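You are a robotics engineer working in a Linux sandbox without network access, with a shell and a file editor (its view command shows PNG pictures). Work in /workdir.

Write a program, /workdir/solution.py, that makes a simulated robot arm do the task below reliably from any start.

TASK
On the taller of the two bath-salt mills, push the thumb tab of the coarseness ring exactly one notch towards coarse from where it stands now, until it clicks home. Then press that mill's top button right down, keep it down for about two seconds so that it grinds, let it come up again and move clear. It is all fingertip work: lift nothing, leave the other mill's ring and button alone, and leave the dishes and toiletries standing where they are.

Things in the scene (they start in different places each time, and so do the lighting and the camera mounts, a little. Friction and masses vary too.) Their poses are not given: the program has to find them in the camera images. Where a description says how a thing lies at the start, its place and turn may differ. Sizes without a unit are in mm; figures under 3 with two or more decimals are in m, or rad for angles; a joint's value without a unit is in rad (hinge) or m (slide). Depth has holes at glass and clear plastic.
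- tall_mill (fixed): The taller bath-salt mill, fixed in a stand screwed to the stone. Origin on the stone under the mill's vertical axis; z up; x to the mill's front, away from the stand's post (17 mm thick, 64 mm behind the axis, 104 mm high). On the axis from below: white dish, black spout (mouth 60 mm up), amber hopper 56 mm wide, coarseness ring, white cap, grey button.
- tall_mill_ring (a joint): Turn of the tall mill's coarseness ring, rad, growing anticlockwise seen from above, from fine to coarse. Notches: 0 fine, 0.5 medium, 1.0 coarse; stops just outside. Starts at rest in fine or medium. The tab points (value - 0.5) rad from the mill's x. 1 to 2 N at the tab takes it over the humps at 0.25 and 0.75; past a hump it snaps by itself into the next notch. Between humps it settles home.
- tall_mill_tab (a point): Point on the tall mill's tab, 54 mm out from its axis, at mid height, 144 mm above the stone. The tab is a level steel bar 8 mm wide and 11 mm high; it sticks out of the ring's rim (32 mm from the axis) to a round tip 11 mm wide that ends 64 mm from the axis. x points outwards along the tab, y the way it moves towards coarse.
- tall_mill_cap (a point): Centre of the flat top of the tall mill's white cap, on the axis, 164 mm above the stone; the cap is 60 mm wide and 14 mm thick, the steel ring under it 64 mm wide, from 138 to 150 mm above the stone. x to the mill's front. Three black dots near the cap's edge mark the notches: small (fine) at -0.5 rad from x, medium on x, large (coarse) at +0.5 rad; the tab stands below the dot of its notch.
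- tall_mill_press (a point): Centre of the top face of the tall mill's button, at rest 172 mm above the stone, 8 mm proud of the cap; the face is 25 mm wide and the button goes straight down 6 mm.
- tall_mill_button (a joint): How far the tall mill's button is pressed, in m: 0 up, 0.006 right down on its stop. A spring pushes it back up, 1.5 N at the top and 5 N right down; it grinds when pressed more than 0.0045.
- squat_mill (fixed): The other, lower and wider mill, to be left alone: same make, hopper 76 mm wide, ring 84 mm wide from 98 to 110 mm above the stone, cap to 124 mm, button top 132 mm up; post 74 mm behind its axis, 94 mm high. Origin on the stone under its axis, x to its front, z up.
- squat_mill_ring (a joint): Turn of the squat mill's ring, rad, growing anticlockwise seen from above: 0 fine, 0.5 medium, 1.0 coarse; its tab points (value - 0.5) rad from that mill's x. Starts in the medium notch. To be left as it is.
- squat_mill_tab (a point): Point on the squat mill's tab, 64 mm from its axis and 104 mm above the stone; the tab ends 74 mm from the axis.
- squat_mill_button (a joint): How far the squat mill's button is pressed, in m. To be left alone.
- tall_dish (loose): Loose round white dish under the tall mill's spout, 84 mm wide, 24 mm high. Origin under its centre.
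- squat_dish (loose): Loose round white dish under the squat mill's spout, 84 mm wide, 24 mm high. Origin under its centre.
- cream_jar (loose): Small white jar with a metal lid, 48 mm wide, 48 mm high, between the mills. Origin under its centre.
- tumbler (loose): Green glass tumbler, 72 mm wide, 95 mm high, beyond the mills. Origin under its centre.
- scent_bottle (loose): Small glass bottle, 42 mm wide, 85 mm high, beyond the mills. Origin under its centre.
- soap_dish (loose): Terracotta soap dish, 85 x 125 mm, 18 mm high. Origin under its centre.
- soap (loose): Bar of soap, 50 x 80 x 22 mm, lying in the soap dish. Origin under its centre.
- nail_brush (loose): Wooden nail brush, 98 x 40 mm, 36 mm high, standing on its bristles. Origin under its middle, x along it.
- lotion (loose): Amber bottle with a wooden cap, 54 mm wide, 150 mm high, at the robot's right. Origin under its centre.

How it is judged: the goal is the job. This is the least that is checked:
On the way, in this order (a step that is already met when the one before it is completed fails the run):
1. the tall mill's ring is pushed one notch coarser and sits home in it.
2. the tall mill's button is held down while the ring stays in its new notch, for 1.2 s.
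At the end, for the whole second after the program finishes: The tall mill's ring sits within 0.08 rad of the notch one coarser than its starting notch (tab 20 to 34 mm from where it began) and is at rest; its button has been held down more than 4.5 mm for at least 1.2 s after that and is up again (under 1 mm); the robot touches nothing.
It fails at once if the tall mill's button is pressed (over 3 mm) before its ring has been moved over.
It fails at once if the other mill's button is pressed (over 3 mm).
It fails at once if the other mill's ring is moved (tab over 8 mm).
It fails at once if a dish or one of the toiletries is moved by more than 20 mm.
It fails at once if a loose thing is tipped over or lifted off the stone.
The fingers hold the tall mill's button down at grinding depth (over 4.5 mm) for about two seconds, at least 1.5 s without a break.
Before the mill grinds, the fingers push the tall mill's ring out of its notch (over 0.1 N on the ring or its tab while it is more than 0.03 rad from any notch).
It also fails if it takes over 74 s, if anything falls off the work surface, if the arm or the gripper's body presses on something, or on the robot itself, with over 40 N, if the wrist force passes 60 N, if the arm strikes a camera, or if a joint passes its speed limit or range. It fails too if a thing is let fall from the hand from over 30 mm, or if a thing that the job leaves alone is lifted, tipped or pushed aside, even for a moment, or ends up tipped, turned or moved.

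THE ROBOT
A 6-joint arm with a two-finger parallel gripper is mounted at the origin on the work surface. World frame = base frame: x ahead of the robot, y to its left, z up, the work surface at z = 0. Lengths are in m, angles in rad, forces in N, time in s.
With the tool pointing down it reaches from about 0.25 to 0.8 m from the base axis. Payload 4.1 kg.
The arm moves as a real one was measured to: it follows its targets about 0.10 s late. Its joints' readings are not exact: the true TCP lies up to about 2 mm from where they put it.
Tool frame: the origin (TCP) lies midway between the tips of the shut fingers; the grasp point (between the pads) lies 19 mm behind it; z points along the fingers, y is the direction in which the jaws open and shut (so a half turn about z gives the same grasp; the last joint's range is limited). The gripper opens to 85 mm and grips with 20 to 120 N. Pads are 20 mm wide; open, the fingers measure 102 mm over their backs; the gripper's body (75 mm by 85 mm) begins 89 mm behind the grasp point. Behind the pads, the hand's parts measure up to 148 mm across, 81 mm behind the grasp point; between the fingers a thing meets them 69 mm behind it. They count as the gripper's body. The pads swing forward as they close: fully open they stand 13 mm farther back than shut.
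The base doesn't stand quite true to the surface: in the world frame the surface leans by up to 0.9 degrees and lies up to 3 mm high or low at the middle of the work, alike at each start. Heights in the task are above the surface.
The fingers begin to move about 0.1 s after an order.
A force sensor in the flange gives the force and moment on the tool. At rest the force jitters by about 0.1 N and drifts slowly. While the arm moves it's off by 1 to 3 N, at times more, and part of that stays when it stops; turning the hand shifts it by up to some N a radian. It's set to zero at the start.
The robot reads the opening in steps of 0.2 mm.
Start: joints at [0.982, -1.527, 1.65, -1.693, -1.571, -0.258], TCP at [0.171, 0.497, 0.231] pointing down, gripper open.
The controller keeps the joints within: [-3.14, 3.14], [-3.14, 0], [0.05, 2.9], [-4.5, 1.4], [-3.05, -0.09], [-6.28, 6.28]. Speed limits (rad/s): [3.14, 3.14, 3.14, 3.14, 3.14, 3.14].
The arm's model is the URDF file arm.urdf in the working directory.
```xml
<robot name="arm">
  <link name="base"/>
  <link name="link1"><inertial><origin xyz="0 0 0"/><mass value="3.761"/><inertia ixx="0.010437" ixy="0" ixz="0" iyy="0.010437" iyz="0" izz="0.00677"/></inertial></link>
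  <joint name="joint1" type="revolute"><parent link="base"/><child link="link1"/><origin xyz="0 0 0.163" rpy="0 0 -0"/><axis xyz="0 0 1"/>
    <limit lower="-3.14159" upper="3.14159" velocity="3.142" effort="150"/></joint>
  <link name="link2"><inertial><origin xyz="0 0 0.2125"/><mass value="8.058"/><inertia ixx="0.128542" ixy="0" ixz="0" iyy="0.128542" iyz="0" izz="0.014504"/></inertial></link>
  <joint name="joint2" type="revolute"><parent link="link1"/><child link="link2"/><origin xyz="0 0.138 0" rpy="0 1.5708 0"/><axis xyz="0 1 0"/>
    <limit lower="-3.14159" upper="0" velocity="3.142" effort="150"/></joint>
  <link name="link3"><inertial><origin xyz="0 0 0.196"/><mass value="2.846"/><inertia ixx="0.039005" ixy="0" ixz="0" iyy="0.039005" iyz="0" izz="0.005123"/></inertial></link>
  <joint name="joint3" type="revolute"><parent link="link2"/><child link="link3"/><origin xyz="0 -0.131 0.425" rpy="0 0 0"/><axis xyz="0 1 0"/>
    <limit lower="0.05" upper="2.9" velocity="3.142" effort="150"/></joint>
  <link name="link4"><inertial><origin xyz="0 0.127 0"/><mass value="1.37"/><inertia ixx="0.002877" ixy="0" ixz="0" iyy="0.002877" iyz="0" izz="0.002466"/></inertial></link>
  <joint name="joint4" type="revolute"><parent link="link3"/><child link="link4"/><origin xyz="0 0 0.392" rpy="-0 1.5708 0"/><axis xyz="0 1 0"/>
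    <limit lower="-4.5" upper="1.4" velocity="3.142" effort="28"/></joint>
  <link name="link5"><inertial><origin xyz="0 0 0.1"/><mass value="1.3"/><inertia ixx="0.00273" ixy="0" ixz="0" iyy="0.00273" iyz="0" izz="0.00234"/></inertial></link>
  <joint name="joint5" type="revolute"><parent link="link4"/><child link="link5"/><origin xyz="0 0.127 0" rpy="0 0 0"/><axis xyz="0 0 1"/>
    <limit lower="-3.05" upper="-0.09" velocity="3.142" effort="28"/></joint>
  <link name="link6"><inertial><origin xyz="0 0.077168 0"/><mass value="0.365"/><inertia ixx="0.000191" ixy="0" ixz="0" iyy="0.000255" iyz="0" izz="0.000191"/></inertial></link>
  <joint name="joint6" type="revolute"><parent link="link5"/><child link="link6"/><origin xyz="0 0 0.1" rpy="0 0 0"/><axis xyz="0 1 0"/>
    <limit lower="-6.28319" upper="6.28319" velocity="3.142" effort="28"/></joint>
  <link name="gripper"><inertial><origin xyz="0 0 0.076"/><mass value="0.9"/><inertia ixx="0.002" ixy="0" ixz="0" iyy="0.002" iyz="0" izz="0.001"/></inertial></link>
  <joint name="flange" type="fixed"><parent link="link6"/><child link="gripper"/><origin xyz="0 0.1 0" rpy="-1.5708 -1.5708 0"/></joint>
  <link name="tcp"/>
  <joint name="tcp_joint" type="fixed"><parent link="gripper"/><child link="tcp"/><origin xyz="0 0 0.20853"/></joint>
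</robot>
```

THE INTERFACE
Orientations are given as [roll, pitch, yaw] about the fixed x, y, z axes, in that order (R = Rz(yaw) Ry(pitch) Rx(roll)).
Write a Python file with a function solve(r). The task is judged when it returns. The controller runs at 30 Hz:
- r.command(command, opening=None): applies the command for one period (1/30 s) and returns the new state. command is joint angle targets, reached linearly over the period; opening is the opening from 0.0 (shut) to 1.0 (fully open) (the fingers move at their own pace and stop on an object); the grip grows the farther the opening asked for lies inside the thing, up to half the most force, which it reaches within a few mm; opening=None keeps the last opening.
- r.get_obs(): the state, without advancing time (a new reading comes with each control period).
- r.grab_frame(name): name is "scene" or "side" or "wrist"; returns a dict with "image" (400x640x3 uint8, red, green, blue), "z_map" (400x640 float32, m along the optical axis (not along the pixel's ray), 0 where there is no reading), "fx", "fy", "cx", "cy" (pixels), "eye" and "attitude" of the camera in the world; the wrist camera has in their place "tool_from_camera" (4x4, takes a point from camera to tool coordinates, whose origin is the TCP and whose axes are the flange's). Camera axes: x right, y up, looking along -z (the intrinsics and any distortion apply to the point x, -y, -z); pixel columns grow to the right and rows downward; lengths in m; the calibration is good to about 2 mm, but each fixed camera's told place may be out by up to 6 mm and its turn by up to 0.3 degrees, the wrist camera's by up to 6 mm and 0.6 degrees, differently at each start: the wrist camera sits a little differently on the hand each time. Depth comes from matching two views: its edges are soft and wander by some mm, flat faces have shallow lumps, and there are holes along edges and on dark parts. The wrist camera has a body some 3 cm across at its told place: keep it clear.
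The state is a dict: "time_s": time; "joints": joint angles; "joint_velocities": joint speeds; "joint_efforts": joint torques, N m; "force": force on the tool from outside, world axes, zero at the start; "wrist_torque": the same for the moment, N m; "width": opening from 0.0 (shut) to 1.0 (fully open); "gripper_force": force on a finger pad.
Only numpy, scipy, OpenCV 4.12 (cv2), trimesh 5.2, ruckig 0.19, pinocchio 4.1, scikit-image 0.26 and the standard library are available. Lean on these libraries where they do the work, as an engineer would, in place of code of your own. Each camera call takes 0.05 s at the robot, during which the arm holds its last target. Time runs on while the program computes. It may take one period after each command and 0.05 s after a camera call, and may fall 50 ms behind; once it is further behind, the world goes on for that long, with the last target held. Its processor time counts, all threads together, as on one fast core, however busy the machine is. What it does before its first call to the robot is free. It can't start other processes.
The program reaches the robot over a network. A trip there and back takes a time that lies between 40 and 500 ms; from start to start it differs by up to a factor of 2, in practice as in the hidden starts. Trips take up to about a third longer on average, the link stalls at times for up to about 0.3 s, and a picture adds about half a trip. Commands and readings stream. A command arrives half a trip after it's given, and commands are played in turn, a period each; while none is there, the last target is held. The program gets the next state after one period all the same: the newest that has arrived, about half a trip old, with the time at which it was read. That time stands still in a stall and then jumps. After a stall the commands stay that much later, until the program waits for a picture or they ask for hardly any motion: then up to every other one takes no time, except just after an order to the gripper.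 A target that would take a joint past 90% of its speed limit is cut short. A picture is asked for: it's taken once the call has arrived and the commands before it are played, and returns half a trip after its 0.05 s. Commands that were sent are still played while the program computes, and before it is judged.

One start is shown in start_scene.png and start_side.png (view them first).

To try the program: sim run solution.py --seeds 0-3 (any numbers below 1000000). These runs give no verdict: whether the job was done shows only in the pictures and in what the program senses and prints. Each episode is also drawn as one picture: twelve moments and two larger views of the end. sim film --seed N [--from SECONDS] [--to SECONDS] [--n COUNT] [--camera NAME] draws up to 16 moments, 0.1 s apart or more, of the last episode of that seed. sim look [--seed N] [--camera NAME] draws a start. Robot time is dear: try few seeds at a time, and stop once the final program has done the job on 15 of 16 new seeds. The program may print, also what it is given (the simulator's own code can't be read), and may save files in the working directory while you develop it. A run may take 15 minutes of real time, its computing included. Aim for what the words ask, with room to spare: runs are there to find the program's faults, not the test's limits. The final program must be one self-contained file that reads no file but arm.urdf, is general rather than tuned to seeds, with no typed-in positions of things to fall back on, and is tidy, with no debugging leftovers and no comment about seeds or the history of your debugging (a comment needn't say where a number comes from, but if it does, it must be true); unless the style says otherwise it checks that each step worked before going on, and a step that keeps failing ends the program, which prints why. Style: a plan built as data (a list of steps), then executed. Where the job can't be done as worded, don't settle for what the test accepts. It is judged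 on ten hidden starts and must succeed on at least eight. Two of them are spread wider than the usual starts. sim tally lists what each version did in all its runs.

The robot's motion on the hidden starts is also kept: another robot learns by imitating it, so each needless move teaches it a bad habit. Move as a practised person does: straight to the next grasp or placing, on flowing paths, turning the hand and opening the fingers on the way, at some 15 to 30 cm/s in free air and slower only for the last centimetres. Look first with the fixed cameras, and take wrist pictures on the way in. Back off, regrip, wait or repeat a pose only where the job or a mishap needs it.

View /workdir/start_scene.png

View /workdir/start_side.png

```bash
cd /workdir; ls -la; sim --help; sim run --help; sim look --help; sim film --help; nproc; python -V
```

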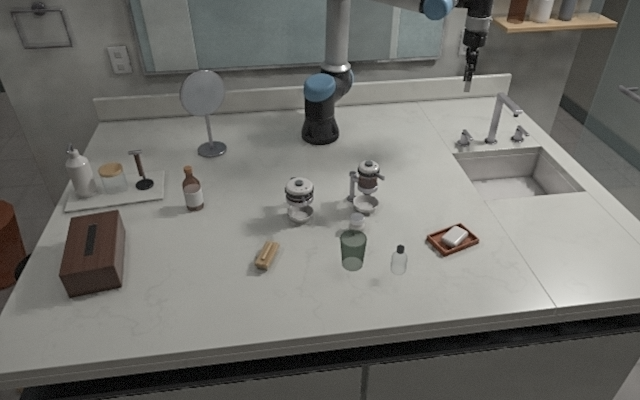

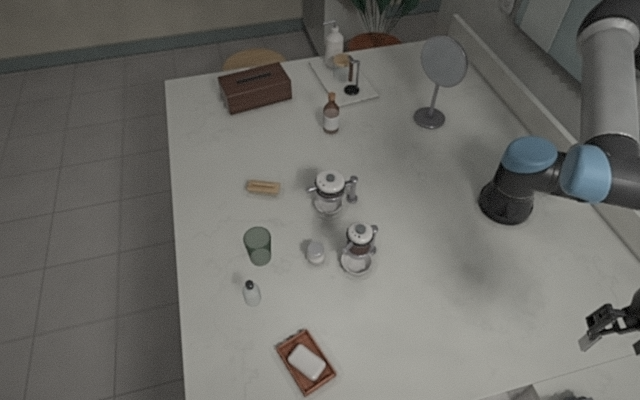

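```text
total 660
drwxr-xr-x  3 agent agent   4096 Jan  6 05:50 .
drwxr-xr-x 23 root  root    4096 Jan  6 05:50 ..
-rw-r--r--  1 agent agent   2854 Jan  1  1970 arm.urdf
drwxr-xr-x  2 agent agent   4096 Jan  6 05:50 pics
-rw-r--r--  1 agent agent 317018 Jan  1  1970 start_scene.png
-rw-r--r--  1 agent agent 337452 Jan  1  1970 start_side.png
usage: sim [-h] {run,look,film,tally} ...

positional arguments:
  {run,look,film,tally}

options:
  -h, --help            show this help message and exit
usage: sim run [-h] [--seeds SEEDS] [--film] program

positional arguments:
  program

options:
  -h, --help     show this help message and exit
  --seeds SEEDS
  --film
usage: sim look [-h] [--seed SEED] [--camera CAMERA]

options:
  -h, --help       show this help message and exit
  --seed SEED
  --camera CAMERA
usage: sim film [-h] [--seed SEED] [--from START] [--to STOP] [--n N]
                [--camera CAMERA]

options:
  -h, --help       show this help message and exit
  --seed SEED
  --from START
  --to STOP
  --n N
  --camera CAMERA
4
Python 3.13.15
```

```bash
cd /workdir; mkdir -p data; cat > cap.py <<'E'
import numpy as np, pickle, time, os
def solve(r):
    o=r.get_obs(); print(o)
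    d={}
    for n in ("scene","side","wrist"):
        f=r.grab_frame(n); d[n]=f
        print(n,{k:v for k,v in f.items() if k not in("image","z_map")}, r.get_obs()["time_s"])
    d['obs']=o
    k=len(os.listdir('data'))
    pickle.dump(d,open(f'data/c{k}_{os.getpid()}.pkl','wb'))
    print(k,os.getpid())
E
sim run cap.py --seeds 0-3; ls data pics; sim tally
```

```text
seed 0: ran (2.63 s)
  peaks (forces smoothed over 0.04 s; joint_speed as a share of its limit): {'wrist_N': 0.02, 'joint_speed': 0.0}
  printed:
    {'time_s': 0.0, 'joints': array([ 0.981876, -1.527108,  1.649652, -1.693188, -1.5708  , -0.258168]), 'joint_velocities': array([ 0.00088029, -0.00011091, -0.00085878, -0.00099106, -0.00057528,
           -0.00070176]), 'joint_efforts': array([ 8.56970289e-02, -2.46762197e+01, -2.29772305e+01, -2.52779870e+00,
            8.52781568e-03,  3.02336690e-03]), 'force': array([0., 0., 0.]), 'wrist_torque': array([-6.07989976e-05, -8.55461320e-04,  5.17477449e-04]), 'gripper_force': 0.0, 'width': 0.9994730679156908}
    scene {'fx': 475.27774376443335, 'fy': 475.27774376443335, 'cx': 324.0513809415388, 'cy': 196.8448992609177, 'eye': array([ 1.6487435 , -0.18490927,  0.96522883]), 'attitude': array([0.90961836, 0.00237628, 1.46229885])} 0.2667
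    side {'fx': 436.4874858802086, 'fy': 436.4874858802086, 'cx': 312.7473775150827, 'cy': 197.21467863035826, 'eye': array([0.72292863, 0.659617  , 0.96979718]), 'attitude': array([ 0.72751979, -0.01089836,  2.96087059])} 0.75
    wrist {'fx': 434.62353437226307, 'fy': 434.62353437226307, 'cx': 317.8031069813397, 'cy': 195.16429868266678, 'tool_from_camera': array([[ 6.84457966e-04,  9.72054131e-01,  2.34755825e-01,
             6.99918361e-02],
           [ 9.99999724e-01, -5.97519747e-04, -4.41463967e-04,
            -1.28752239e-02],
           [-2.88855632e-04,  2.34756063e-01, -9.72054272e-01,
            -1.89375954e-01],
           [ 0.00000000e+00,  0.00000000e+00,  0.00000000e+00,
             1.00000000e+00]])} 1.2
    0 933
seed 1: ran (3.08 s)
  peaks (forces smoothed over 0.04 s; joint_speed as a share of its limit): {'wrist_N': 0.02, 'joint_speed': 0.0}
  printed:
    {'time_s': 0.0, 'joints': array([ 0.9819  , -1.527084,  1.649604, -1.693224, -1.570788, -0.258084]), 'joint_velocities': array([-8.01223412e-05,  5.66115146e-04, -6.53938298e-04, -4.70843445e-04,
            2.09726163e-03,  5.10065290e-04]), 'joint_efforts': array([ 8.73515235e-02, -2.46862245e+01, -2.29734544e+01, -2.52666566e+00,
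            1.69587521e-02,  7.07642625e-03]), 'force': array([0., 0., 0.]), 'wrist_torque': array([0.00991528, 0.00660981, 0.00373619]), 'gripper_force': 0.0, 'width': 0.9994730679156908}
    scene {'fx': 475.27774376443335, 'fy': 475.27774376443335, 'cx': 324.0513809415388, 'cy': 196.8448992609177, 'eye': array([ 1.65163565, -0.20665347,  0.92704787]), 'attitude': array([ 9.28500811e-01, -7.36608456e-05,  1.43776410e+00])} 0.3917
    side {'fx': 436.4874858802086, 'fy': 436.4874858802086, 'cx': 312.7473775150827, 'cy': 197.21467863035826, 'eye': array([0.72245829, 0.67406983, 0.98409013]), 'attitude': array([0.7213029 , 0.0186384 , 2.92388125])} 1.025
    wrist {'fx': 434.62353437226307, 'fy': 434.62353437226307, 'cx': 317.8031069813397, 'cy': 195.16429868266678, 'tool_from_camera': array([[ 6.84457966e-04,  9.72054131e-01,  2.34755825e-01,
             6.99914059e-02],
           [ 9.99999724e-01, -5.97519747e-04, -4.41463967e-04,
            -1.28701348e-02],
           [-2.88855632e-04,  2.34756063e-01, -9.72054272e-01,
            -1.89369359e-01],
           [ 0.00000000e+00,  0.00000000e+00,  0.00000000e+00,
             1.00000000e+00]])} 1.6167
    3 936
seed 2: ran (2.66 s)
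  peaks (forces smoothed over 0.04 s; joint_speed as a share of its limit): {'wrist_N': 0.02, 'joint_speed': 0.0}
  printed:
    {'time_s': 0.0, 'joints': array([ 0.981948, -1.527084,  1.649628, -1.693188, -1.570824, -0.25806 ]), 'joint_velocities': array([-2.53315885e-04, -3.01008078e-04,  1.41523051e-03,  8.80564480e-05,
            1.42430368e-03, -1.72298368e-03]), 'joint_efforts': array([ 8.57244373e-02, -2.46929497e+01, -2.29775287e+01, -2.52795080e+00,
            9.22010867e-03, -5.52427750e-03]), 'force': array([0., 0., 0.]), 'wrist_torque': array([-0.00015221,  0.00144047,  0.00108625]), 'gripper_force': 0.0, 'width': 0.9994730679156908}
    scene {'fx': 475.27774376443335, 'fy': 475.27774376443335, 'cx': 324.0513809415388, 'cy': 196.8448992609177, 'eye': array([ 1.66808853, -0.17887521,  0.95099531]), 'attitude': array([0.91383176, 0.02629609, 1.4631966 ])} 0.3083
    side {'fx': 436.4874858802086, 'fy': 436.4874858802086, 'cx': 312.7473775150827, 'cy': 197.21467863035826, 'eye': array([0.71867567, 0.67818869, 1.00580235]), 'attitude': array([7.18045225e-01, 2.22651684e-03, 2.97758650e+00])} 0.7667
    wrist {'fx': 434.62353437226307, 'fy': 434.62353437226307, 'cx': 317.8031069813397, 'cy': 195.16429868266678, 'tool_from_camera': array([[ 6.84457966e-04,  9.72054131e-01,  2.34755825e-01,
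             7.00019880e-02],
           [ 9.99999724e-01, -5.97519747e-04, -4.41463967e-04,
            -1.28650972e-02],
           [-2.88855632e-04,  2.34756063e-01, -9.72054272e-01,
            -1.89361543e-01],
           [ 0.00000000e+00,  0.00000000e+00,  0.00000000e+00,
             1.00000000e+00]])} 1.2167
    2 939
seed 3: ran (2.75 s)
  peaks (forces smoothed over 0.04 s; joint_speed as a share of its limit): {'wrist_N': 0.02, 'joint_speed': 0.0}
  printed:
    {'time_s': 0.0, 'joints': array([ 0.981912, -1.527096,  1.649592, -1.6932  , -1.570752, -0.258096]), 'joint_velocities': array([-0.00048204,  0.00101521,  0.00068404,  0.00036452,  0.0003084 ,
           -0.00139683]), 'joint_efforts': array([ 7.93387613e-02, -2.47042489e+01, -2.29792475e+01, -2.51939120e+00,
            1.28204096e-02, -1.12257757e-03]), 'force': array([0., 0., 0.]), 'wrist_torque': array([-0.00780575,  0.0012226 ,  0.00595052]), 'gripper_force': 0.0, 'width': 0.9994730679156908}
    scene {'fx': 475.27774376443335, 'fy': 475.27774376443335, 'cx': 324.0513809415388, 'cy': 196.8448992609177, 'eye': array([ 1.6673089 , -0.19430437,  0.95240144]), 'attitude': array([0.91208245, 0.01448995, 1.45995708])} 0.35
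    side {'fx': 436.4874858802086, 'fy': 436.4874858802086, 'cx': 312.7473775150827, 'cy': 197.21467863035826, 'eye': array([0.7024736 , 0.68347623, 0.97023402]), 'attitude': array([ 7.55408294e-01, -7.45824656e-04,  2.96364211e+00])} 0.8167
    wrist {'fx': 434.62353437226307, 'fy': 434.62353437226307, 'cx': 317.8031069813397, 'cy': 195.16429868266678, 'tool_from_camera': array([[ 6.84457966e-04,  9.72054131e-01,  2.34755825e-01,
             6.99940391e-02],
           [ 9.99999724e-01, -5.97519747e-04, -4.41463967e-04,
            -1.28723559e-02],
           [-2.88855632e-04,  2.34756063e-01, -9.72054272e-01,
            -1.89371994e-01],
           [ 0.00000000e+00,  0.00000000e+00,  0.00000000e+00,
             1.00000000e+00]])} 1.2833
    1 941
4 run
data:
c0_933.pkl
c1_941.pkl
c2_939.pkl
c3_936.pkl

pics:
version 1, cap.py: 4 runs, on seeds 0-3; peak wrist force 0 N, highest fall 0 mm, largest shift of a thing to be left alone 0 mm
The program as it stands hasn't run.
```

```bash
cd /workdir; for s in 4 5 6 7 8 9; do sim look --seed $s --camera side; done; ls pics; cat > view.py <<'E'
import pickle,glob,cv2,numpy as np
from scipy.spatial.transform import Rotation as Ro
rows=[]
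for p in sorted(glob.glob('data/c*.pkl')):
    d=pickle.load(open(p,'rb'));row=[]
    for n in('scene','side'):
        f=d[n];R=Ro.from_euler('xyz',f['attitude']).as_matrix()
        c=R.T@(np.array([.55,0.0,.1])-f['eye']);u=int(f['cx']+f['fx']*c[0]/-c[2]);v=int(f['cy']-f['fy']*c[1]/-c[2])
        vv,uu=np.mgrid[:400,:640];z=f['z_map']
        P=np.stack([(uu-f['cx'])/f['fx']*z,-(vv-f['cy'])/f['fy']*z,-z],-1)@R.T+f['eye']
        h=cv2.applyColorMap(np.clip(P[...,2]/.2*255,0,255).astype('u1'),cv2.COLORMAP_TURBO);h[z==0]=0
        for im in(f['image'][...,::-1],h): row.append(cv2.resize(im[v-60:v+60,u-80:u+80],None,fx=3,fy=3,interpolation=cv2.INTER_NEAREST))
    rows.append(np.hstack(row))
cv2.imwrite('v.png',np.vstack(rows))
cv2.imwrite('w.png',d['wrist']['image'][...,::-1])
E
python view.py
```

View /workdir/v.png

View /workdir/w.png

```text
picture: /workdir/pics/look_1.png
picture: /workdir/pics/look_2.png
picture: /workdir/pics/look_3.png
picture: /workdir/pics/look_4.png
picture: /workdir/pics/look_5.png
picture: /workdir/pics/look_6.png
look_1.png
look_2.png
look_3.png
look_4.png
look_5.png
look_6.png
```

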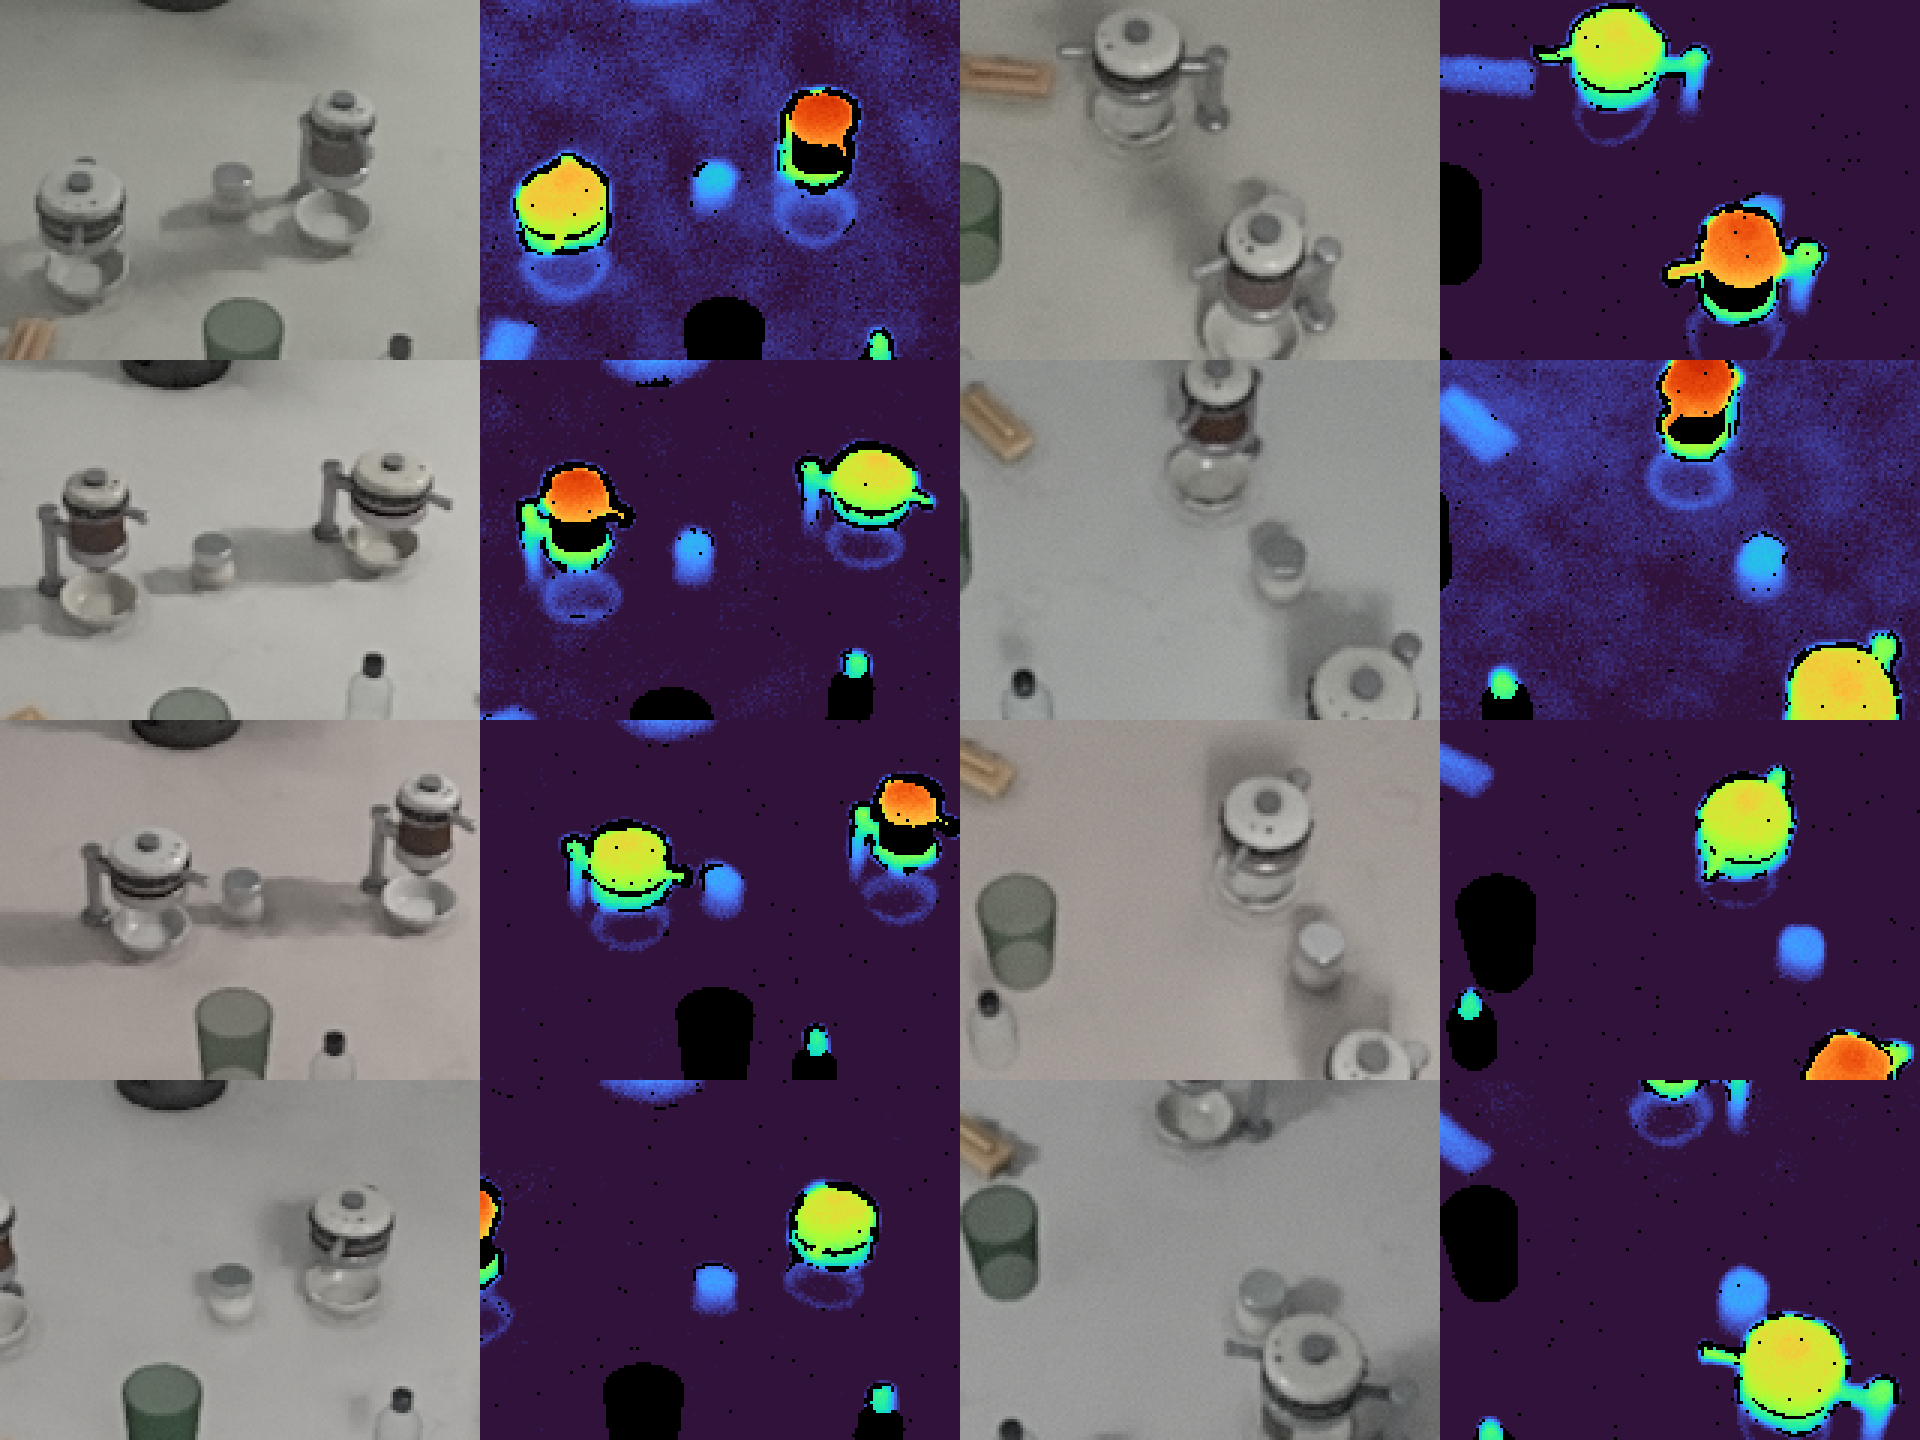

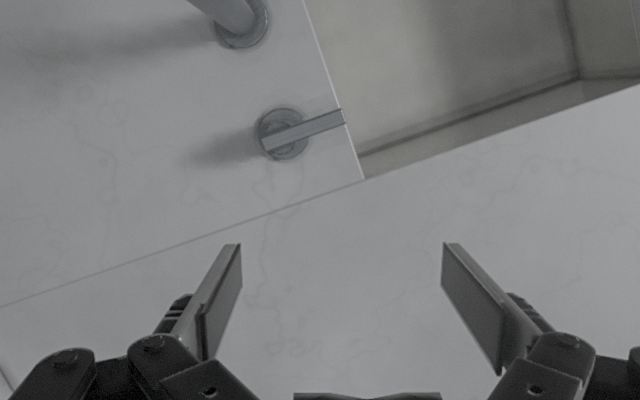

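```bash
cd /workdir; python -c "
import cv2,numpy as np
a=[cv2.resize(cv2.imread(f'pics/look_{i}.png'),(640,400)) for i in range(1,7)]
cv2.imwrite('v.png',np.vstack([np.hstack(a[:3]),np.hstack(a[3:])]))"
```

View /workdir/v.png

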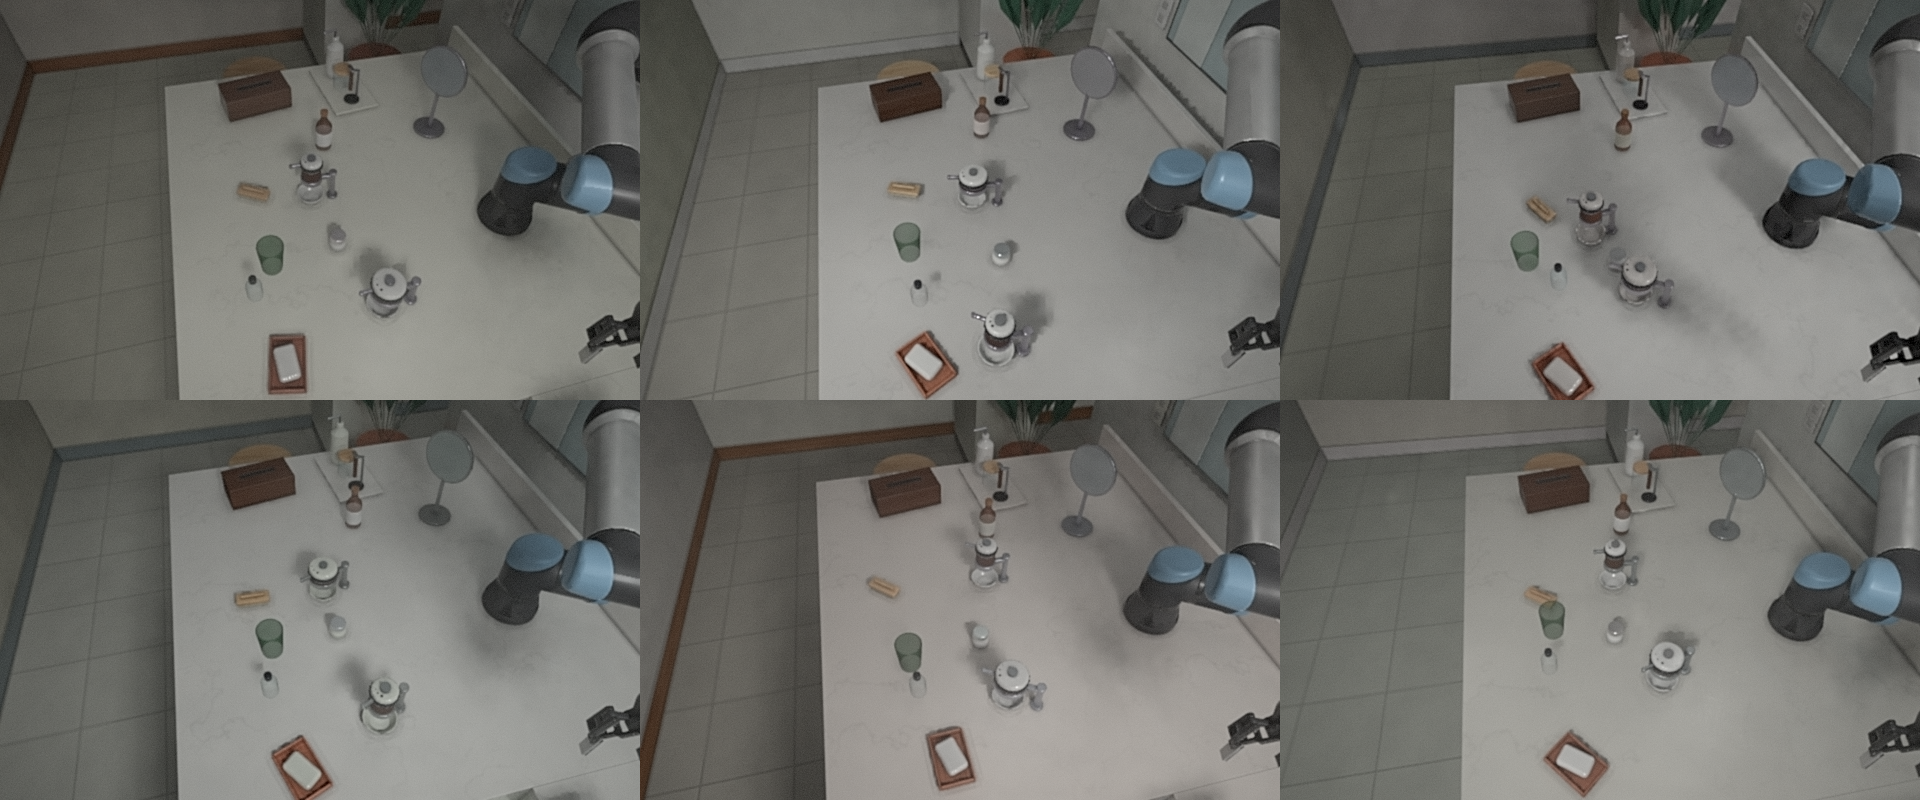

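```bash
cd /workdir; cat > base.py <<'E'
import cv2
import numpy as np
import pinocchio as pin
from scipy import ndimage
from scipy.spatial.transform import Rotation

DT=1/30
CAP_H=0.164
MODEL = pin.buildModelFromUrdf("arm.urdf")
DATA = MODEL.createData()
TCP = MODEL.getFrameId("tcp")
def wrap(a): return (a+np.pi)%(2*np.pi)-np.pi
def radial(a): return np.array([np.cos(a),np.sin(a),0.])
def fk(q):
    pin.framesForwardKinematics(MODEL, DATA, np.asarray(q, float))
    return DATA.oMf[TCP].homogeneous.copy()
def ik(pose,q):
    R=Rotation.from_euler("xyz",[np.pi,0,pose[3]]).as_matrix()
    for _ in range(30):
        T=fk(q)
        e=np.r_[pose[:3]-T[:3,3],pin.log3(R@T[:3,:3].T)]
        if np.abs(e).max()<1e-6: return q
        J=pin.computeFrameJacobian(MODEL,DATA,q,TCP,pin.LOCAL_WORLD_ALIGNED)
        q=q+np.linalg.solve(J,e)
    raise RuntimeError
def cloud(f,T):
    z=f["z_map"]; v,u=np.indices(z.shape)
    P=np.stack([(u-f["cx"])/f["fx"]*z,(f["cy"]-v)/f["fy"]*z,-z],-1)
    return P[z>0]@T[:3,:3].T+T[:3,3]
def fixed_pose(f):
    T=np.eye(4);T[:3,:3]=Rotation.from_euler("xyz",f["attitude"]).as_matrix();T[:3,3]=f["eye"];return T
def level(P):
    S=P[np.abs(P[:,2])<.03][::5]
    c=np.array([0,0,np.median(S[:,2])])
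    for tol in(.015,.008,.005):
        A=np.c_[S[:,:2],np.ones(len(S))];m=np.abs(S[:,2]-A@c)<tol
        c=np.linalg.lstsq(A[m],S[m,2],rcond=None)[0]
    return np.c_[P[:,:2],P[:,2]-P[:,:2]@c[:2]-c[2]],c
def survey(frames):
    cl=[]
    for f in frames:
        P=cloud(f,fixed_pose(f)); rr=np.hypot(P[:,0],P[:,1])
        P,c=level(P[(rr>.2)&(rr<.92)&(P[:,0]>.1)]); cl.append(P[P[:,2]>.05]); print(c)
    P=np.vstack(cl)
    cell=.004
    idx=((P[:,:2]+[0,1])/cell).astype(int)
    def occ(m):
        g=np.zeros((250,500),np.float32);g[idx[m,0],idx[m,1]]=1;return g
    d=np.hypot(*np.mgrid[-16:17,-16:17])*cell
    def share(g,k): return cv2.filter2D(g,-1,k.astype(np.float32)/k.sum())
    h=P[:,2]
    s=share(occ((h>.154)&(h<.18)),d<.028)-2*share(occ(h>.156),(d>.042)&(d<.064))-2*share(occ((h>.19)&(h<.3)),d<.042)
    i=np.unravel_index(s.argmax(),s.shape);c=(np.array(i)+.5)*cell-[0,1]
    s2=s.copy();s2[i[0]-15:i[0]+15,i[1]-15:i[1]+15]=0
    print('score',s.max(),s2.max(),c)
    cs=[];L=[]
    for Q in cl:
        m=(np.linalg.norm(Q[:,:2]-c,axis=1)<.04)&(Q[:,2]>.156)&(Q[:,2]<.18)
        cs.append(Q[m,:2].mean(0));L.append(Q-np.r_[cs[-1],0]);print(cs[-1],m.sum())
    L=np.vstack(L);r=np.hypot(L[:,0],L[:,1]);a=np.arctan2(L[:,1],L[:,0])
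    def peak(m):
        g=np.linspace(-np.pi,np.pi,180);w=np.exp(-.5*(wrap(a[m][:,None]-g)/.12)**2).sum(0);return g[w.argmax()],w.max()
    post=peak((r>.05)&(r<.078)&(L[:,2]>.06)&(L[:,2]<.112));tab=peak((r>.043)&(r<.07)&(L[:,2]>.13)&(L[:,2]<.156))
    print('front',wrap(post[0]+np.pi),post[1],'tab',tab)
    return np.mean(cs,0),wrap(post[0]+np.pi),tab[0]
E
python - <<'E'
from base import *
import pickle,glob,time
for p in sorted(glob.glob('data/c*.pkl')):
    d=pickle.load(open(p,'rb'));t=time.time();survey([d['scene'],d['side']]);print(time.time()-t,'\n')
print(fk(d['obs']['joints']))
E
```

```text
[-0.00298303 -0.00548007  0.00571171]
[-0.00161886 -0.00585585 -0.00809469]
score 0.97931033 0.24827586 [0.526 0.102]
[0.53141569 0.09889432] 154
[0.52754136 0.10565103] 358
front 0.3510159389485801 106.99957940670974 tab (np.float64(0.05265239084228668), np.float64(13.834033517884567))
0.08643674850463867 

[ 0.00317259 -0.01006643 -0.0038396 ]
[ 0.00305106 -0.01357568  0.00118378]
score 0.8827586 0.27135757 [ 0.514 -0.134]
[ 0.52420482 -0.14032994] 137
[ 0.511868   -0.12767601] 243
front 0.7722350656868766 66.93110231294202 tab (np.float64(0.7546842687394473), np.float64(4.478574362732143))
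0.07476449012756348 

[ 0.00189871 -0.00369626 -0.00809058]
[ 0.0067571  -0.00583877 -0.01296883]
score 0.9724138 0.2413793 [0.466 0.21 ]
[0.46694754 0.2021848 ] 104
[0.46822549 0.21345358] 388
front 0.4212191267382961 54.06869174726842 tab (np.float64(0.4738715175805832), np.float64(12.143191740250233))
0.10277295112609863 

[ 0.00199781 -0.0064332  -0.00761338]
[ 0.00031064 -0.00900608 -0.00615813]
score 0.91034484 0.28965518 [ 0.498 -0.246]
[ 0.50531598 -0.24637573] 180
[ 0.49681573 -0.24228697] 214
front -0.1755079694742907 51.68043999740136 tab (np.float64(-1.0354970198983118), np.float64(5.261364483830371))
0.11153101921081543 

[[ 3.24807940e-01  9.45779995e-01 -5.88129810e-05  1.70515686e-01]
 [ 9.45779992e-01 -3.24807944e-01 -7.94516948e-05  4.96530821e-01]
 [-9.42467470e-05 -2.98175993e-05 -9.99999995e-01  2.31144792e-01]
 [ 0.00000000e+00  0.00000000e+00  0.00000000e+00  1.00000000e+00]]
```

```bash
cd /workdir; (cat base.py; cat <<'E'
import pickle,os
def move(r,q,p0,p1,T,op=None):
    n=int(T*30)
    for i in range(1,n+1):
        s=i/n;s=s**3*(10-15*s+6*s*s)
        q=ik(p0+(p1-p0)*s,q);r.command(q,op)
    return q
def solve(r):
    o=r.get_obs();q=o['joints'];d={}
    for n in('scene','side'): d[n]=r.grab_frame(n)
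    c,front,tab=survey([d['scene'],d['side']])
    T=fk(q);p0=np.r_[T[:3,3],np.arctan2(T[1,0],T[0,0])]
    p1=np.r_[np.r_[c,.205]+.054*radial(front-.65),front+np.pi/2]
    q=move(r,q,p0,p1,2.8,0.)
    d['w1']=r.grab_frame('wrist');d['o1']=r.get_obs()
    p2=np.r_[c,.192,p1[3]]
    q=move(r,q,p1,p2,.8)
    d['w2']=r.grab_frame('wrist');d['o2']=r.get_obs()
    print(fk(d['o1']['joints'])[:3,3]-p1[:3],fk(d['o2']['joints'])[:3,3]-p2[:3],d['o1']['force'],d['o2']['force'],d['o1']['width'])
    print(os.getpid())
    pickle.dump(d,open(f'data/h{os.getpid()}.pkl','wb'))
E
) > cap.py; sim run cap.py --seeds 4-9
cat > view.py <<'E'
from base import *
import pickle,glob
rows=[]
for p in sorted(glob.glob('data/h*.pkl'))[:4]:
    d=pickle.load(open(p,'rb'));row=[]
    for n,o in(('w1','o1'),('w2','o2')):
        f=d[n];T=fk(d[o]['joints'])@f['tool_from_camera']
        vv,uu=np.mgrid[:400,:640];z=f['z_map']
        P=np.stack([(uu-f['cx'])/f['fx']*z,-(vv-f['cy'])/f['fy']*z,-z],-1)@T[:3,:3].T+T[:3,3]
        h=cv2.applyColorMap(np.clip((P[...,2]-.08)/.16*255,0,255).astype('u1'),cv2.COLORMAP_TURBO);h[z==0]=0
        for im in(f['image'][...,::-1],h): row.append(cv2.resize(im[100:340,180:500],None,fx=1.5,fy=1.5,interpolation=cv2.INTER_NEAREST))
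    rows.append(np.hstack(row))
cv2.imwrite('v.png',np.vstack(rows))
E
python view.py
```

View /workdir/v.png

```text
seed 4: ran (7.06 s, 0.1 s of it while the program computed)
  peaks (forces smoothed over 0.04 s; joint_speed as a share of its limit): {'wrist_N': 1.87, 'joint_speed': 0.52}
  printed:
    [-0.00229249 -0.00800496  0.00729758]
    [ 0.00070094 -0.0062847  -0.00735485]
    score 0.86206895 0.17931034 [ 0.534 -0.202]
    [ 0.54237184 -0.20476494] 156
    [ 0.5343159  -0.19427398] 205
    front 0.07020318778971602 55.542751656521986 tab (np.float64(-0.08775398473714535), np.float64(15.413882736064405))
    [-5.16133488e-06 -9.16007305e-06 -1.73494251e-05] [-8.61446719e-06  1.46915580e-05 -4.44809470e-06] [ 0.88518757 -0.15559999  0.27297044] [ 1.3141744  -0.41618162  0.17949662] 0.0
    1897
seed 5: ran (6.82 s)
  peaks (forces smoothed over 0.04 s; joint_speed as a share of its limit): {'wrist_N': 2.57, 'joint_speed': 0.23}
  printed:
    [-0.00136734 -0.01093534 -0.00125672]
    [ 0.00408219 -0.00573083 -0.00668591]
    score 0.99310344 0.24827586 [0.55  0.286]
    [0.554838   0.27907225] 157
    [0.5501524  0.29089618] 531
    front -0.07020318778971557 113.2707408550599 tab (np.float64(-0.7195826748445895), np.float64(30.311772439522464))
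    [ 2.75221481e-06 -1.25830625e-05  2.81673575e-06] [-1.71279020e-06  3.43482289e-05  5.67419653e-05] [-0.63109643 -0.39865581 -0.03222146] [-0.00132255 -0.57719921  0.12871527] 0.0
    1899
seed 6: ran (7.37 s)
  peaks (forces smoothed over 0.04 s; joint_speed as a share of its limit): {'wrist_N': 1.95, 'joint_speed': 0.47}
  printed:
    [ 0.00393776 -0.00833753 -0.00434409]
    [ 0.00648492 -0.00932381 -0.00501057]
    score 0.9517241 0.22758621 [ 0.574 -0.07 ]
    [ 0.5827724 -0.0762046] 141
    [ 0.57203789 -0.06380182] 249
    front 0.28081275115886406 61.40907514674224 tab (np.float64(-0.4387699236857254), np.float64(24.517031262457))
    [ 8.12343349e-06 -3.60877161e-06 -2.14754151e-06] [ 2.12510755e-05 -9.24530355e-06  3.41217521e-05] [-1.98006538  0.24172901 -0.00479099] [-1.74697526  0.11290652  0.06684211] 0.0
    1901
seed 7: ran (6.83 s, 0.06 s of it while the program computed)
  peaks (forces smoothed over 0.04 s; joint_speed as a share of its limit): {'wrist_N': 0.77, 'joint_speed': 0.32}
  printed:
    [-0.00284842 -0.0065358   0.00161127]
    [ 0.00250568 -0.0087581  -0.00112128]
    score 0.99310344 0.2185772 [0.482 0.258]
    [0.48551009 0.24856069] 163
    [0.48177844 0.25928699] 478
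    front 0.3510159389485801 89.64051149752794 tab (np.float64(0.22816036031657694), np.float64(13.117894305002755))
    [-3.33617733e-05 -1.02322763e-05 -2.82677032e-05] [ 1.98237060e-05 -1.63836782e-05  3.15727122e-05] [-1.07483395  1.17820624 -0.17160116] [-0.85977302  0.77672455 -0.05987707] 0.0
    1902
seed 8: ran (7.11 s)
  peaks (forces smoothed over 0.04 s; joint_speed as a share of its limit): {'wrist_N': 5.05, 'joint_speed': 0.57}
  printed:
    [ 0.00553076 -0.01266824 -0.0118065 ]
    [ 0.00108991 -0.01079563 -0.00502585]
    score 0.86206895 0.22758621 [ 0.45  -0.234]
    [ 0.46124873 -0.23284192] 116
    [ 0.44494387 -0.23398436] 175
    front 0.10530478168457424 56.496125856356414 tab (np.float64(-0.8950906443188797), np.float64(4.543788040529851))
    [ 6.09128330e-06  4.42189488e-05 -4.36314223e-05] [ 2.46523971e-05 -7.06096668e-07  4.34253866e-05] [ 1.54897684  0.21002024 -0.02665755] [ 1.84777412 -0.46803054 -0.04395248] 0.0
    2602
seed 9: ran (7.61 s, 0.06 s of it while the program computed)
  peaks (forces smoothed over 0.04 s; joint_speed as a share of its limit): {'wrist_N': 0.79, 'joint_speed': 0.56}
  printed:
    [ 0.00340755 -0.00523166 -0.00308153]
    [ 0.00040017 -0.00374194 -0.01080547]
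    score 0.8896552 0.22068965 [ 0.502 -0.222]
    [ 0.50556556 -0.22445677] 121
    [ 0.50093285 -0.21626118] 195
    front 0.14040637557943203 51.801754312373575 tab (np.float64(-0.08775398473714535), np.float64(12.764340482417666))
    [ 1.13952598e-05  1.28467271e-05 -1.26958816e-05] [ 2.85938526e-05 -6.71353459e-06  4.30911073e-05] [-0.31946653  0.91281739 -0.48874626] [-0.09479837  0.91103598 -0.42973859] 0.0
    2605
seed 4 drawn, picture: /workdir/pics/film_10_4.png
seed 5 drawn, picture: /workdir/pics/film_10_5.png
seed 6 drawn, picture: /workdir/pics/film_10_6.png
seed 7 drawn, picture: /workdir/pics/film_10_7.png
seed 8 drawn, picture: /workdir/pics/film_10_8.png
seed 9 drawn, picture: /workdir/pics/film_10_9.png
6 run
```

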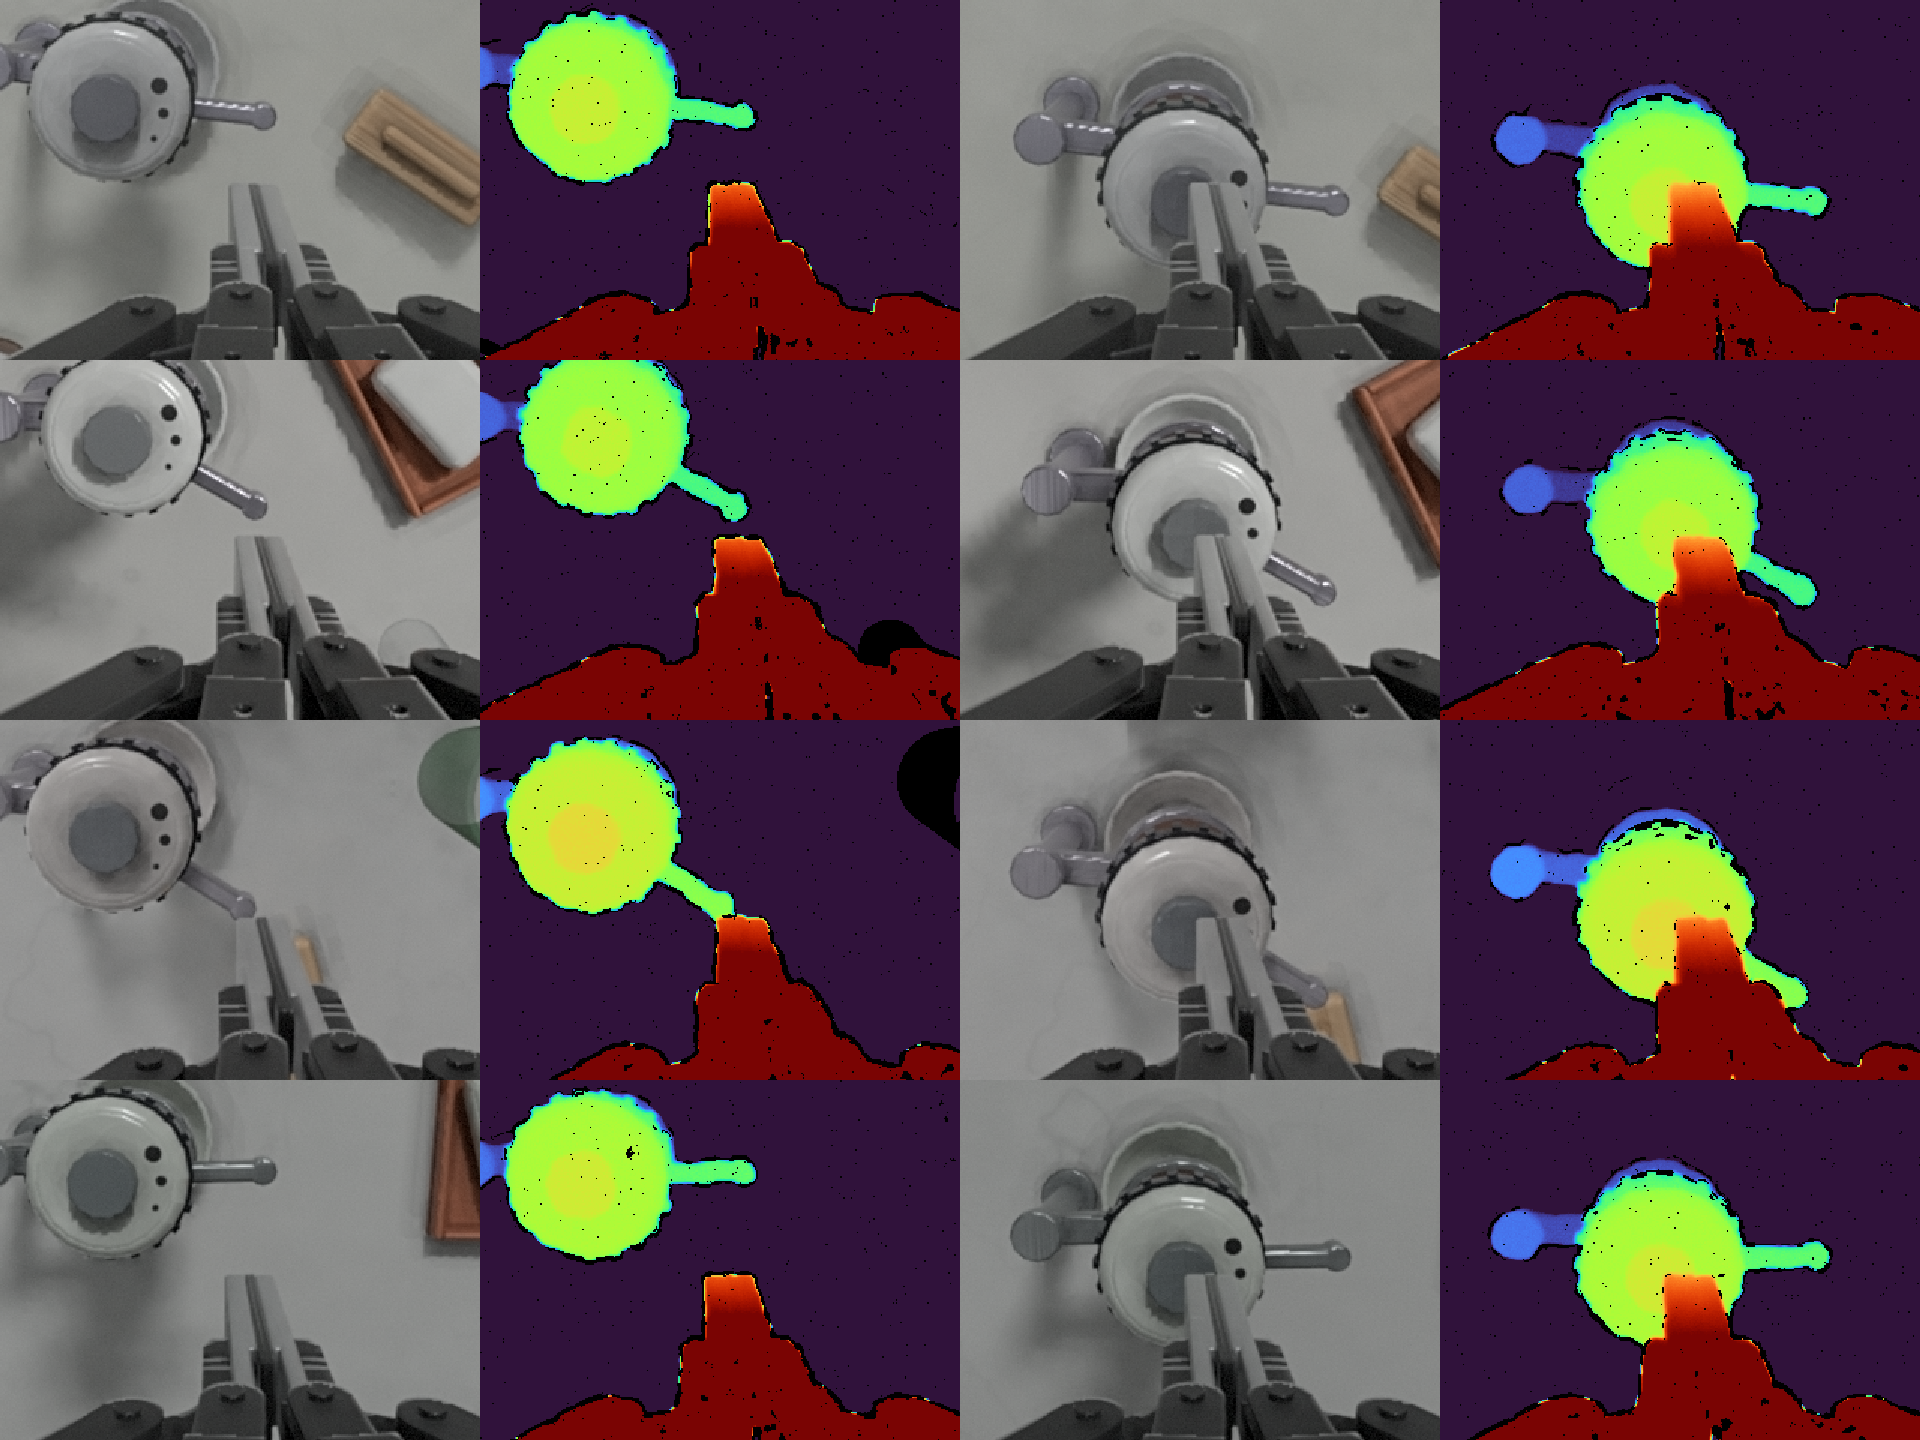

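```bash
cd /workdir; cat > t.py <<'E'
from base import *
import pickle,glob,io,contextlib
from scipy.optimize import least_squares
np.set_printoptions(precision=2,suppress=True,linewidth=200)
for p in sorted(glob.glob('data/h*.pkl')):
    d=pickle.load(open(p,'rb'))
    with contextlib.redirect_stdout(io.StringIO()): c0,front,tab0=survey([d['scene'],d['side']])
    print(p,c0*1e3,'front %.2f tab %.2f'%(front,tab0))
    for n,o in(('w1','o1'),('w2','o2')):
        f=d[n];P=cloud(f,f['tool_from_camera'])
        F=P[(abs(P[:,0]-.01)<.012)&(abs(P[:,1])<.022)&(P[:,2]>-.03)&(P[:,2]<.011)]
        S=F[(F[:,2]>-.02)&(F[:,2]<-.008)]
        x=np.median(S[:,0]);S=S[abs(S[:,0]-x)<.002];y=np.percentile(S[:,1],[2,98])
        G=F[(abs(F[:,0]-x)<.0015)&(abs(F[:,1]-y.mean())<.005)]
        z=np.percentile(G[:,2],[95,99,100])
        off=np.array([x-.01,y.mean(),z[1]])
        T=fk(d[o]['joints']);W=(P[P[:,2]>z[1]+.008]-off)@T[:3,:3].T+T[:3,3]
        W=W[(np.linalg.norm(W[:,:2]-c0,axis=1)<.09)&(W[:,2]>.1)]
        top=np.median(W[(np.linalg.norm(W[:,:2]-c0,axis=1)<.03)&(W[:,2]>.145),2])
        C=W[(W[:,2]>top-.005)&(np.linalg.norm(W[:,:2]-c0,axis=1)<.05)]
        H=cv2.convexHull(C[:,:2].astype('f4'))[:,0].astype(float)
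        s=least_squares(lambda v:np.linalg.norm(H-v[:2],axis=1)-v[2],np.r_[H.mean(0),.03],loss='cauchy',f_scale=.0007).x
        r=np.linalg.norm(W[:,:2]-s[:2],axis=1)
        top=np.median(W[(r>.016)&(r<.023),2]);bt=np.median(W[r<.009,2])
        B=W[(W[:,2]>top+.005)&(r<.02)]
        tb=W[(r>.042)&(r<.066)&(abs(W[:,2]-top+.0165)<.006)]
        a=np.arctan2(*(tb[:,:2]-s[:2]).T[::-1])
        print('  ',n,'x %.2f'%(x*1e3),y*1e3,z*1e3,'circ',s*1e3,'btn',B[:,:2].mean(0)*1e3,'top %.1f %.1f'%(top*1e3,bt*1e3),'tab',len(a),np.percentile(a,[3,50,97]),np.median(tb[:,2])*1e3)
E
python t.py
```

```text
data/h1897.pkl [ 538.34 -199.52] front 0.07 tab -0.09
   w1 x 10.95 [-5.48  7.  ] [-1.55  3.65  4.52] circ [ 531.97 -206.03   28.85] btn [ 532.09 -205.84] top 164.5 172.6 tab 393 [-0.13 -0.05  0.02] 149.89441559761485
   w2 x 11.13 [-5.41  7.46] [-0.04  4.46  6.62] circ [ 531.24 -204.39   29.14] btn [ 527.81 -203.21] top 165.0 173.2 tab 452 [-0.14 -0.04  0.02] 150.11263461084118
data/h1899.pkl [552.5  284.98] front -0.07 tab -0.72
   w1 x 13.92 [-4.56  9.02] [-4.48 -0.37  1.27] circ [548.81 285.65  29.02] btn [548.67 285.87] top 158.6 166.7 tab 424 [-0.67 -0.59 -0.53] 144.01433534833862
   w2 x 13.99 [-4.9   9.84] [-2.13  1.05  3.36] circ [546.81 287.59  28.84] btn [545.69 290.01] top 159.7 167.9 tab 476 [-0.67 -0.58 -0.52] 145.1507323259743
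data/h1901.pkl [577.41 -70.  ] front 0.28 tab -0.44
   w1 x 9.61 [-3.45  9.21] [-9.21 -5.37 -2.85] circ [571.66 -78.45  28.7 ] btn [571.49 -78.07] top 163.7 171.8 tab 442 [-0.38 -0.29 -0.22] 149.335154323861
   w2 x 9.30 [-4.01  9.48] [-7.64 -3.75 -1.67] circ [569.54 -75.98  28.83] btn [567.08 -75.58] top 164.9 173.1 tab 395 [-0.36 -0.27 -0.22] 150.55574417153068
data/h1902.pkl [483.64 253.92] front 0.35 tab 0.23
   w1 x 9.50 [-7.19  5.96] [-7.51 -3.62 -0.84] circ [479.14 249.1   28.96] btn [478.57 249.37] top 159.2 167.1 tab 426 [0.31 0.39 0.45] 144.62407129521154
   w2 x 9.43 [-7.54  6.37] [-5.65 -1.32  1.3 ] circ [476.82 251.42  28.55] btn [474.38 252.39] top 161.4 169.5 tab 474 [0.27 0.38 0.44] 146.61268270265893
data/h2602.pkl [ 453.1  -233.41] front 0.11 tab -0.90
   w1 x 8.11 [-7.09  5.94] [-7.28 -3.79 -0.91] circ [ 444.2  -235.66   28.81] btn [ 444.22 -235.31] top 163.0 171.1 tab 416 [-0.58 -0.5  -0.44] 148.77423876882594
   w2 x 8.08 [-7.2   6.01] [-6.55 -2.65  0.43] circ [ 442.48 -233.34   28.74] btn [ 440.98 -232.34] top 164.0 172.2 tab 436 [-0.59 -0.5  -0.44] 149.88135875925067
data/h2605.pkl [ 503.25 -220.36] front 0.14 tab -0.09
   w1 x 9.80 [-2.65  9.59] [-6.31 -1.66  1.16] circ [ 495.72 -232.46   29.09] btn [ 495.53 -232.37] top 164.9 172.9 tab 462 [-0.1  -0.01  0.06] 150.2554170337364
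   w2 x 9.75 [-2.78 10.34] [-4.7   0.27  1.84] circ [ 494.65 -231.14   29.  ] btn [ 491.34 -230.67] top 166.6 174.7 tab 521 [-0.12 -0.01  0.05] 151.89094822808735
```

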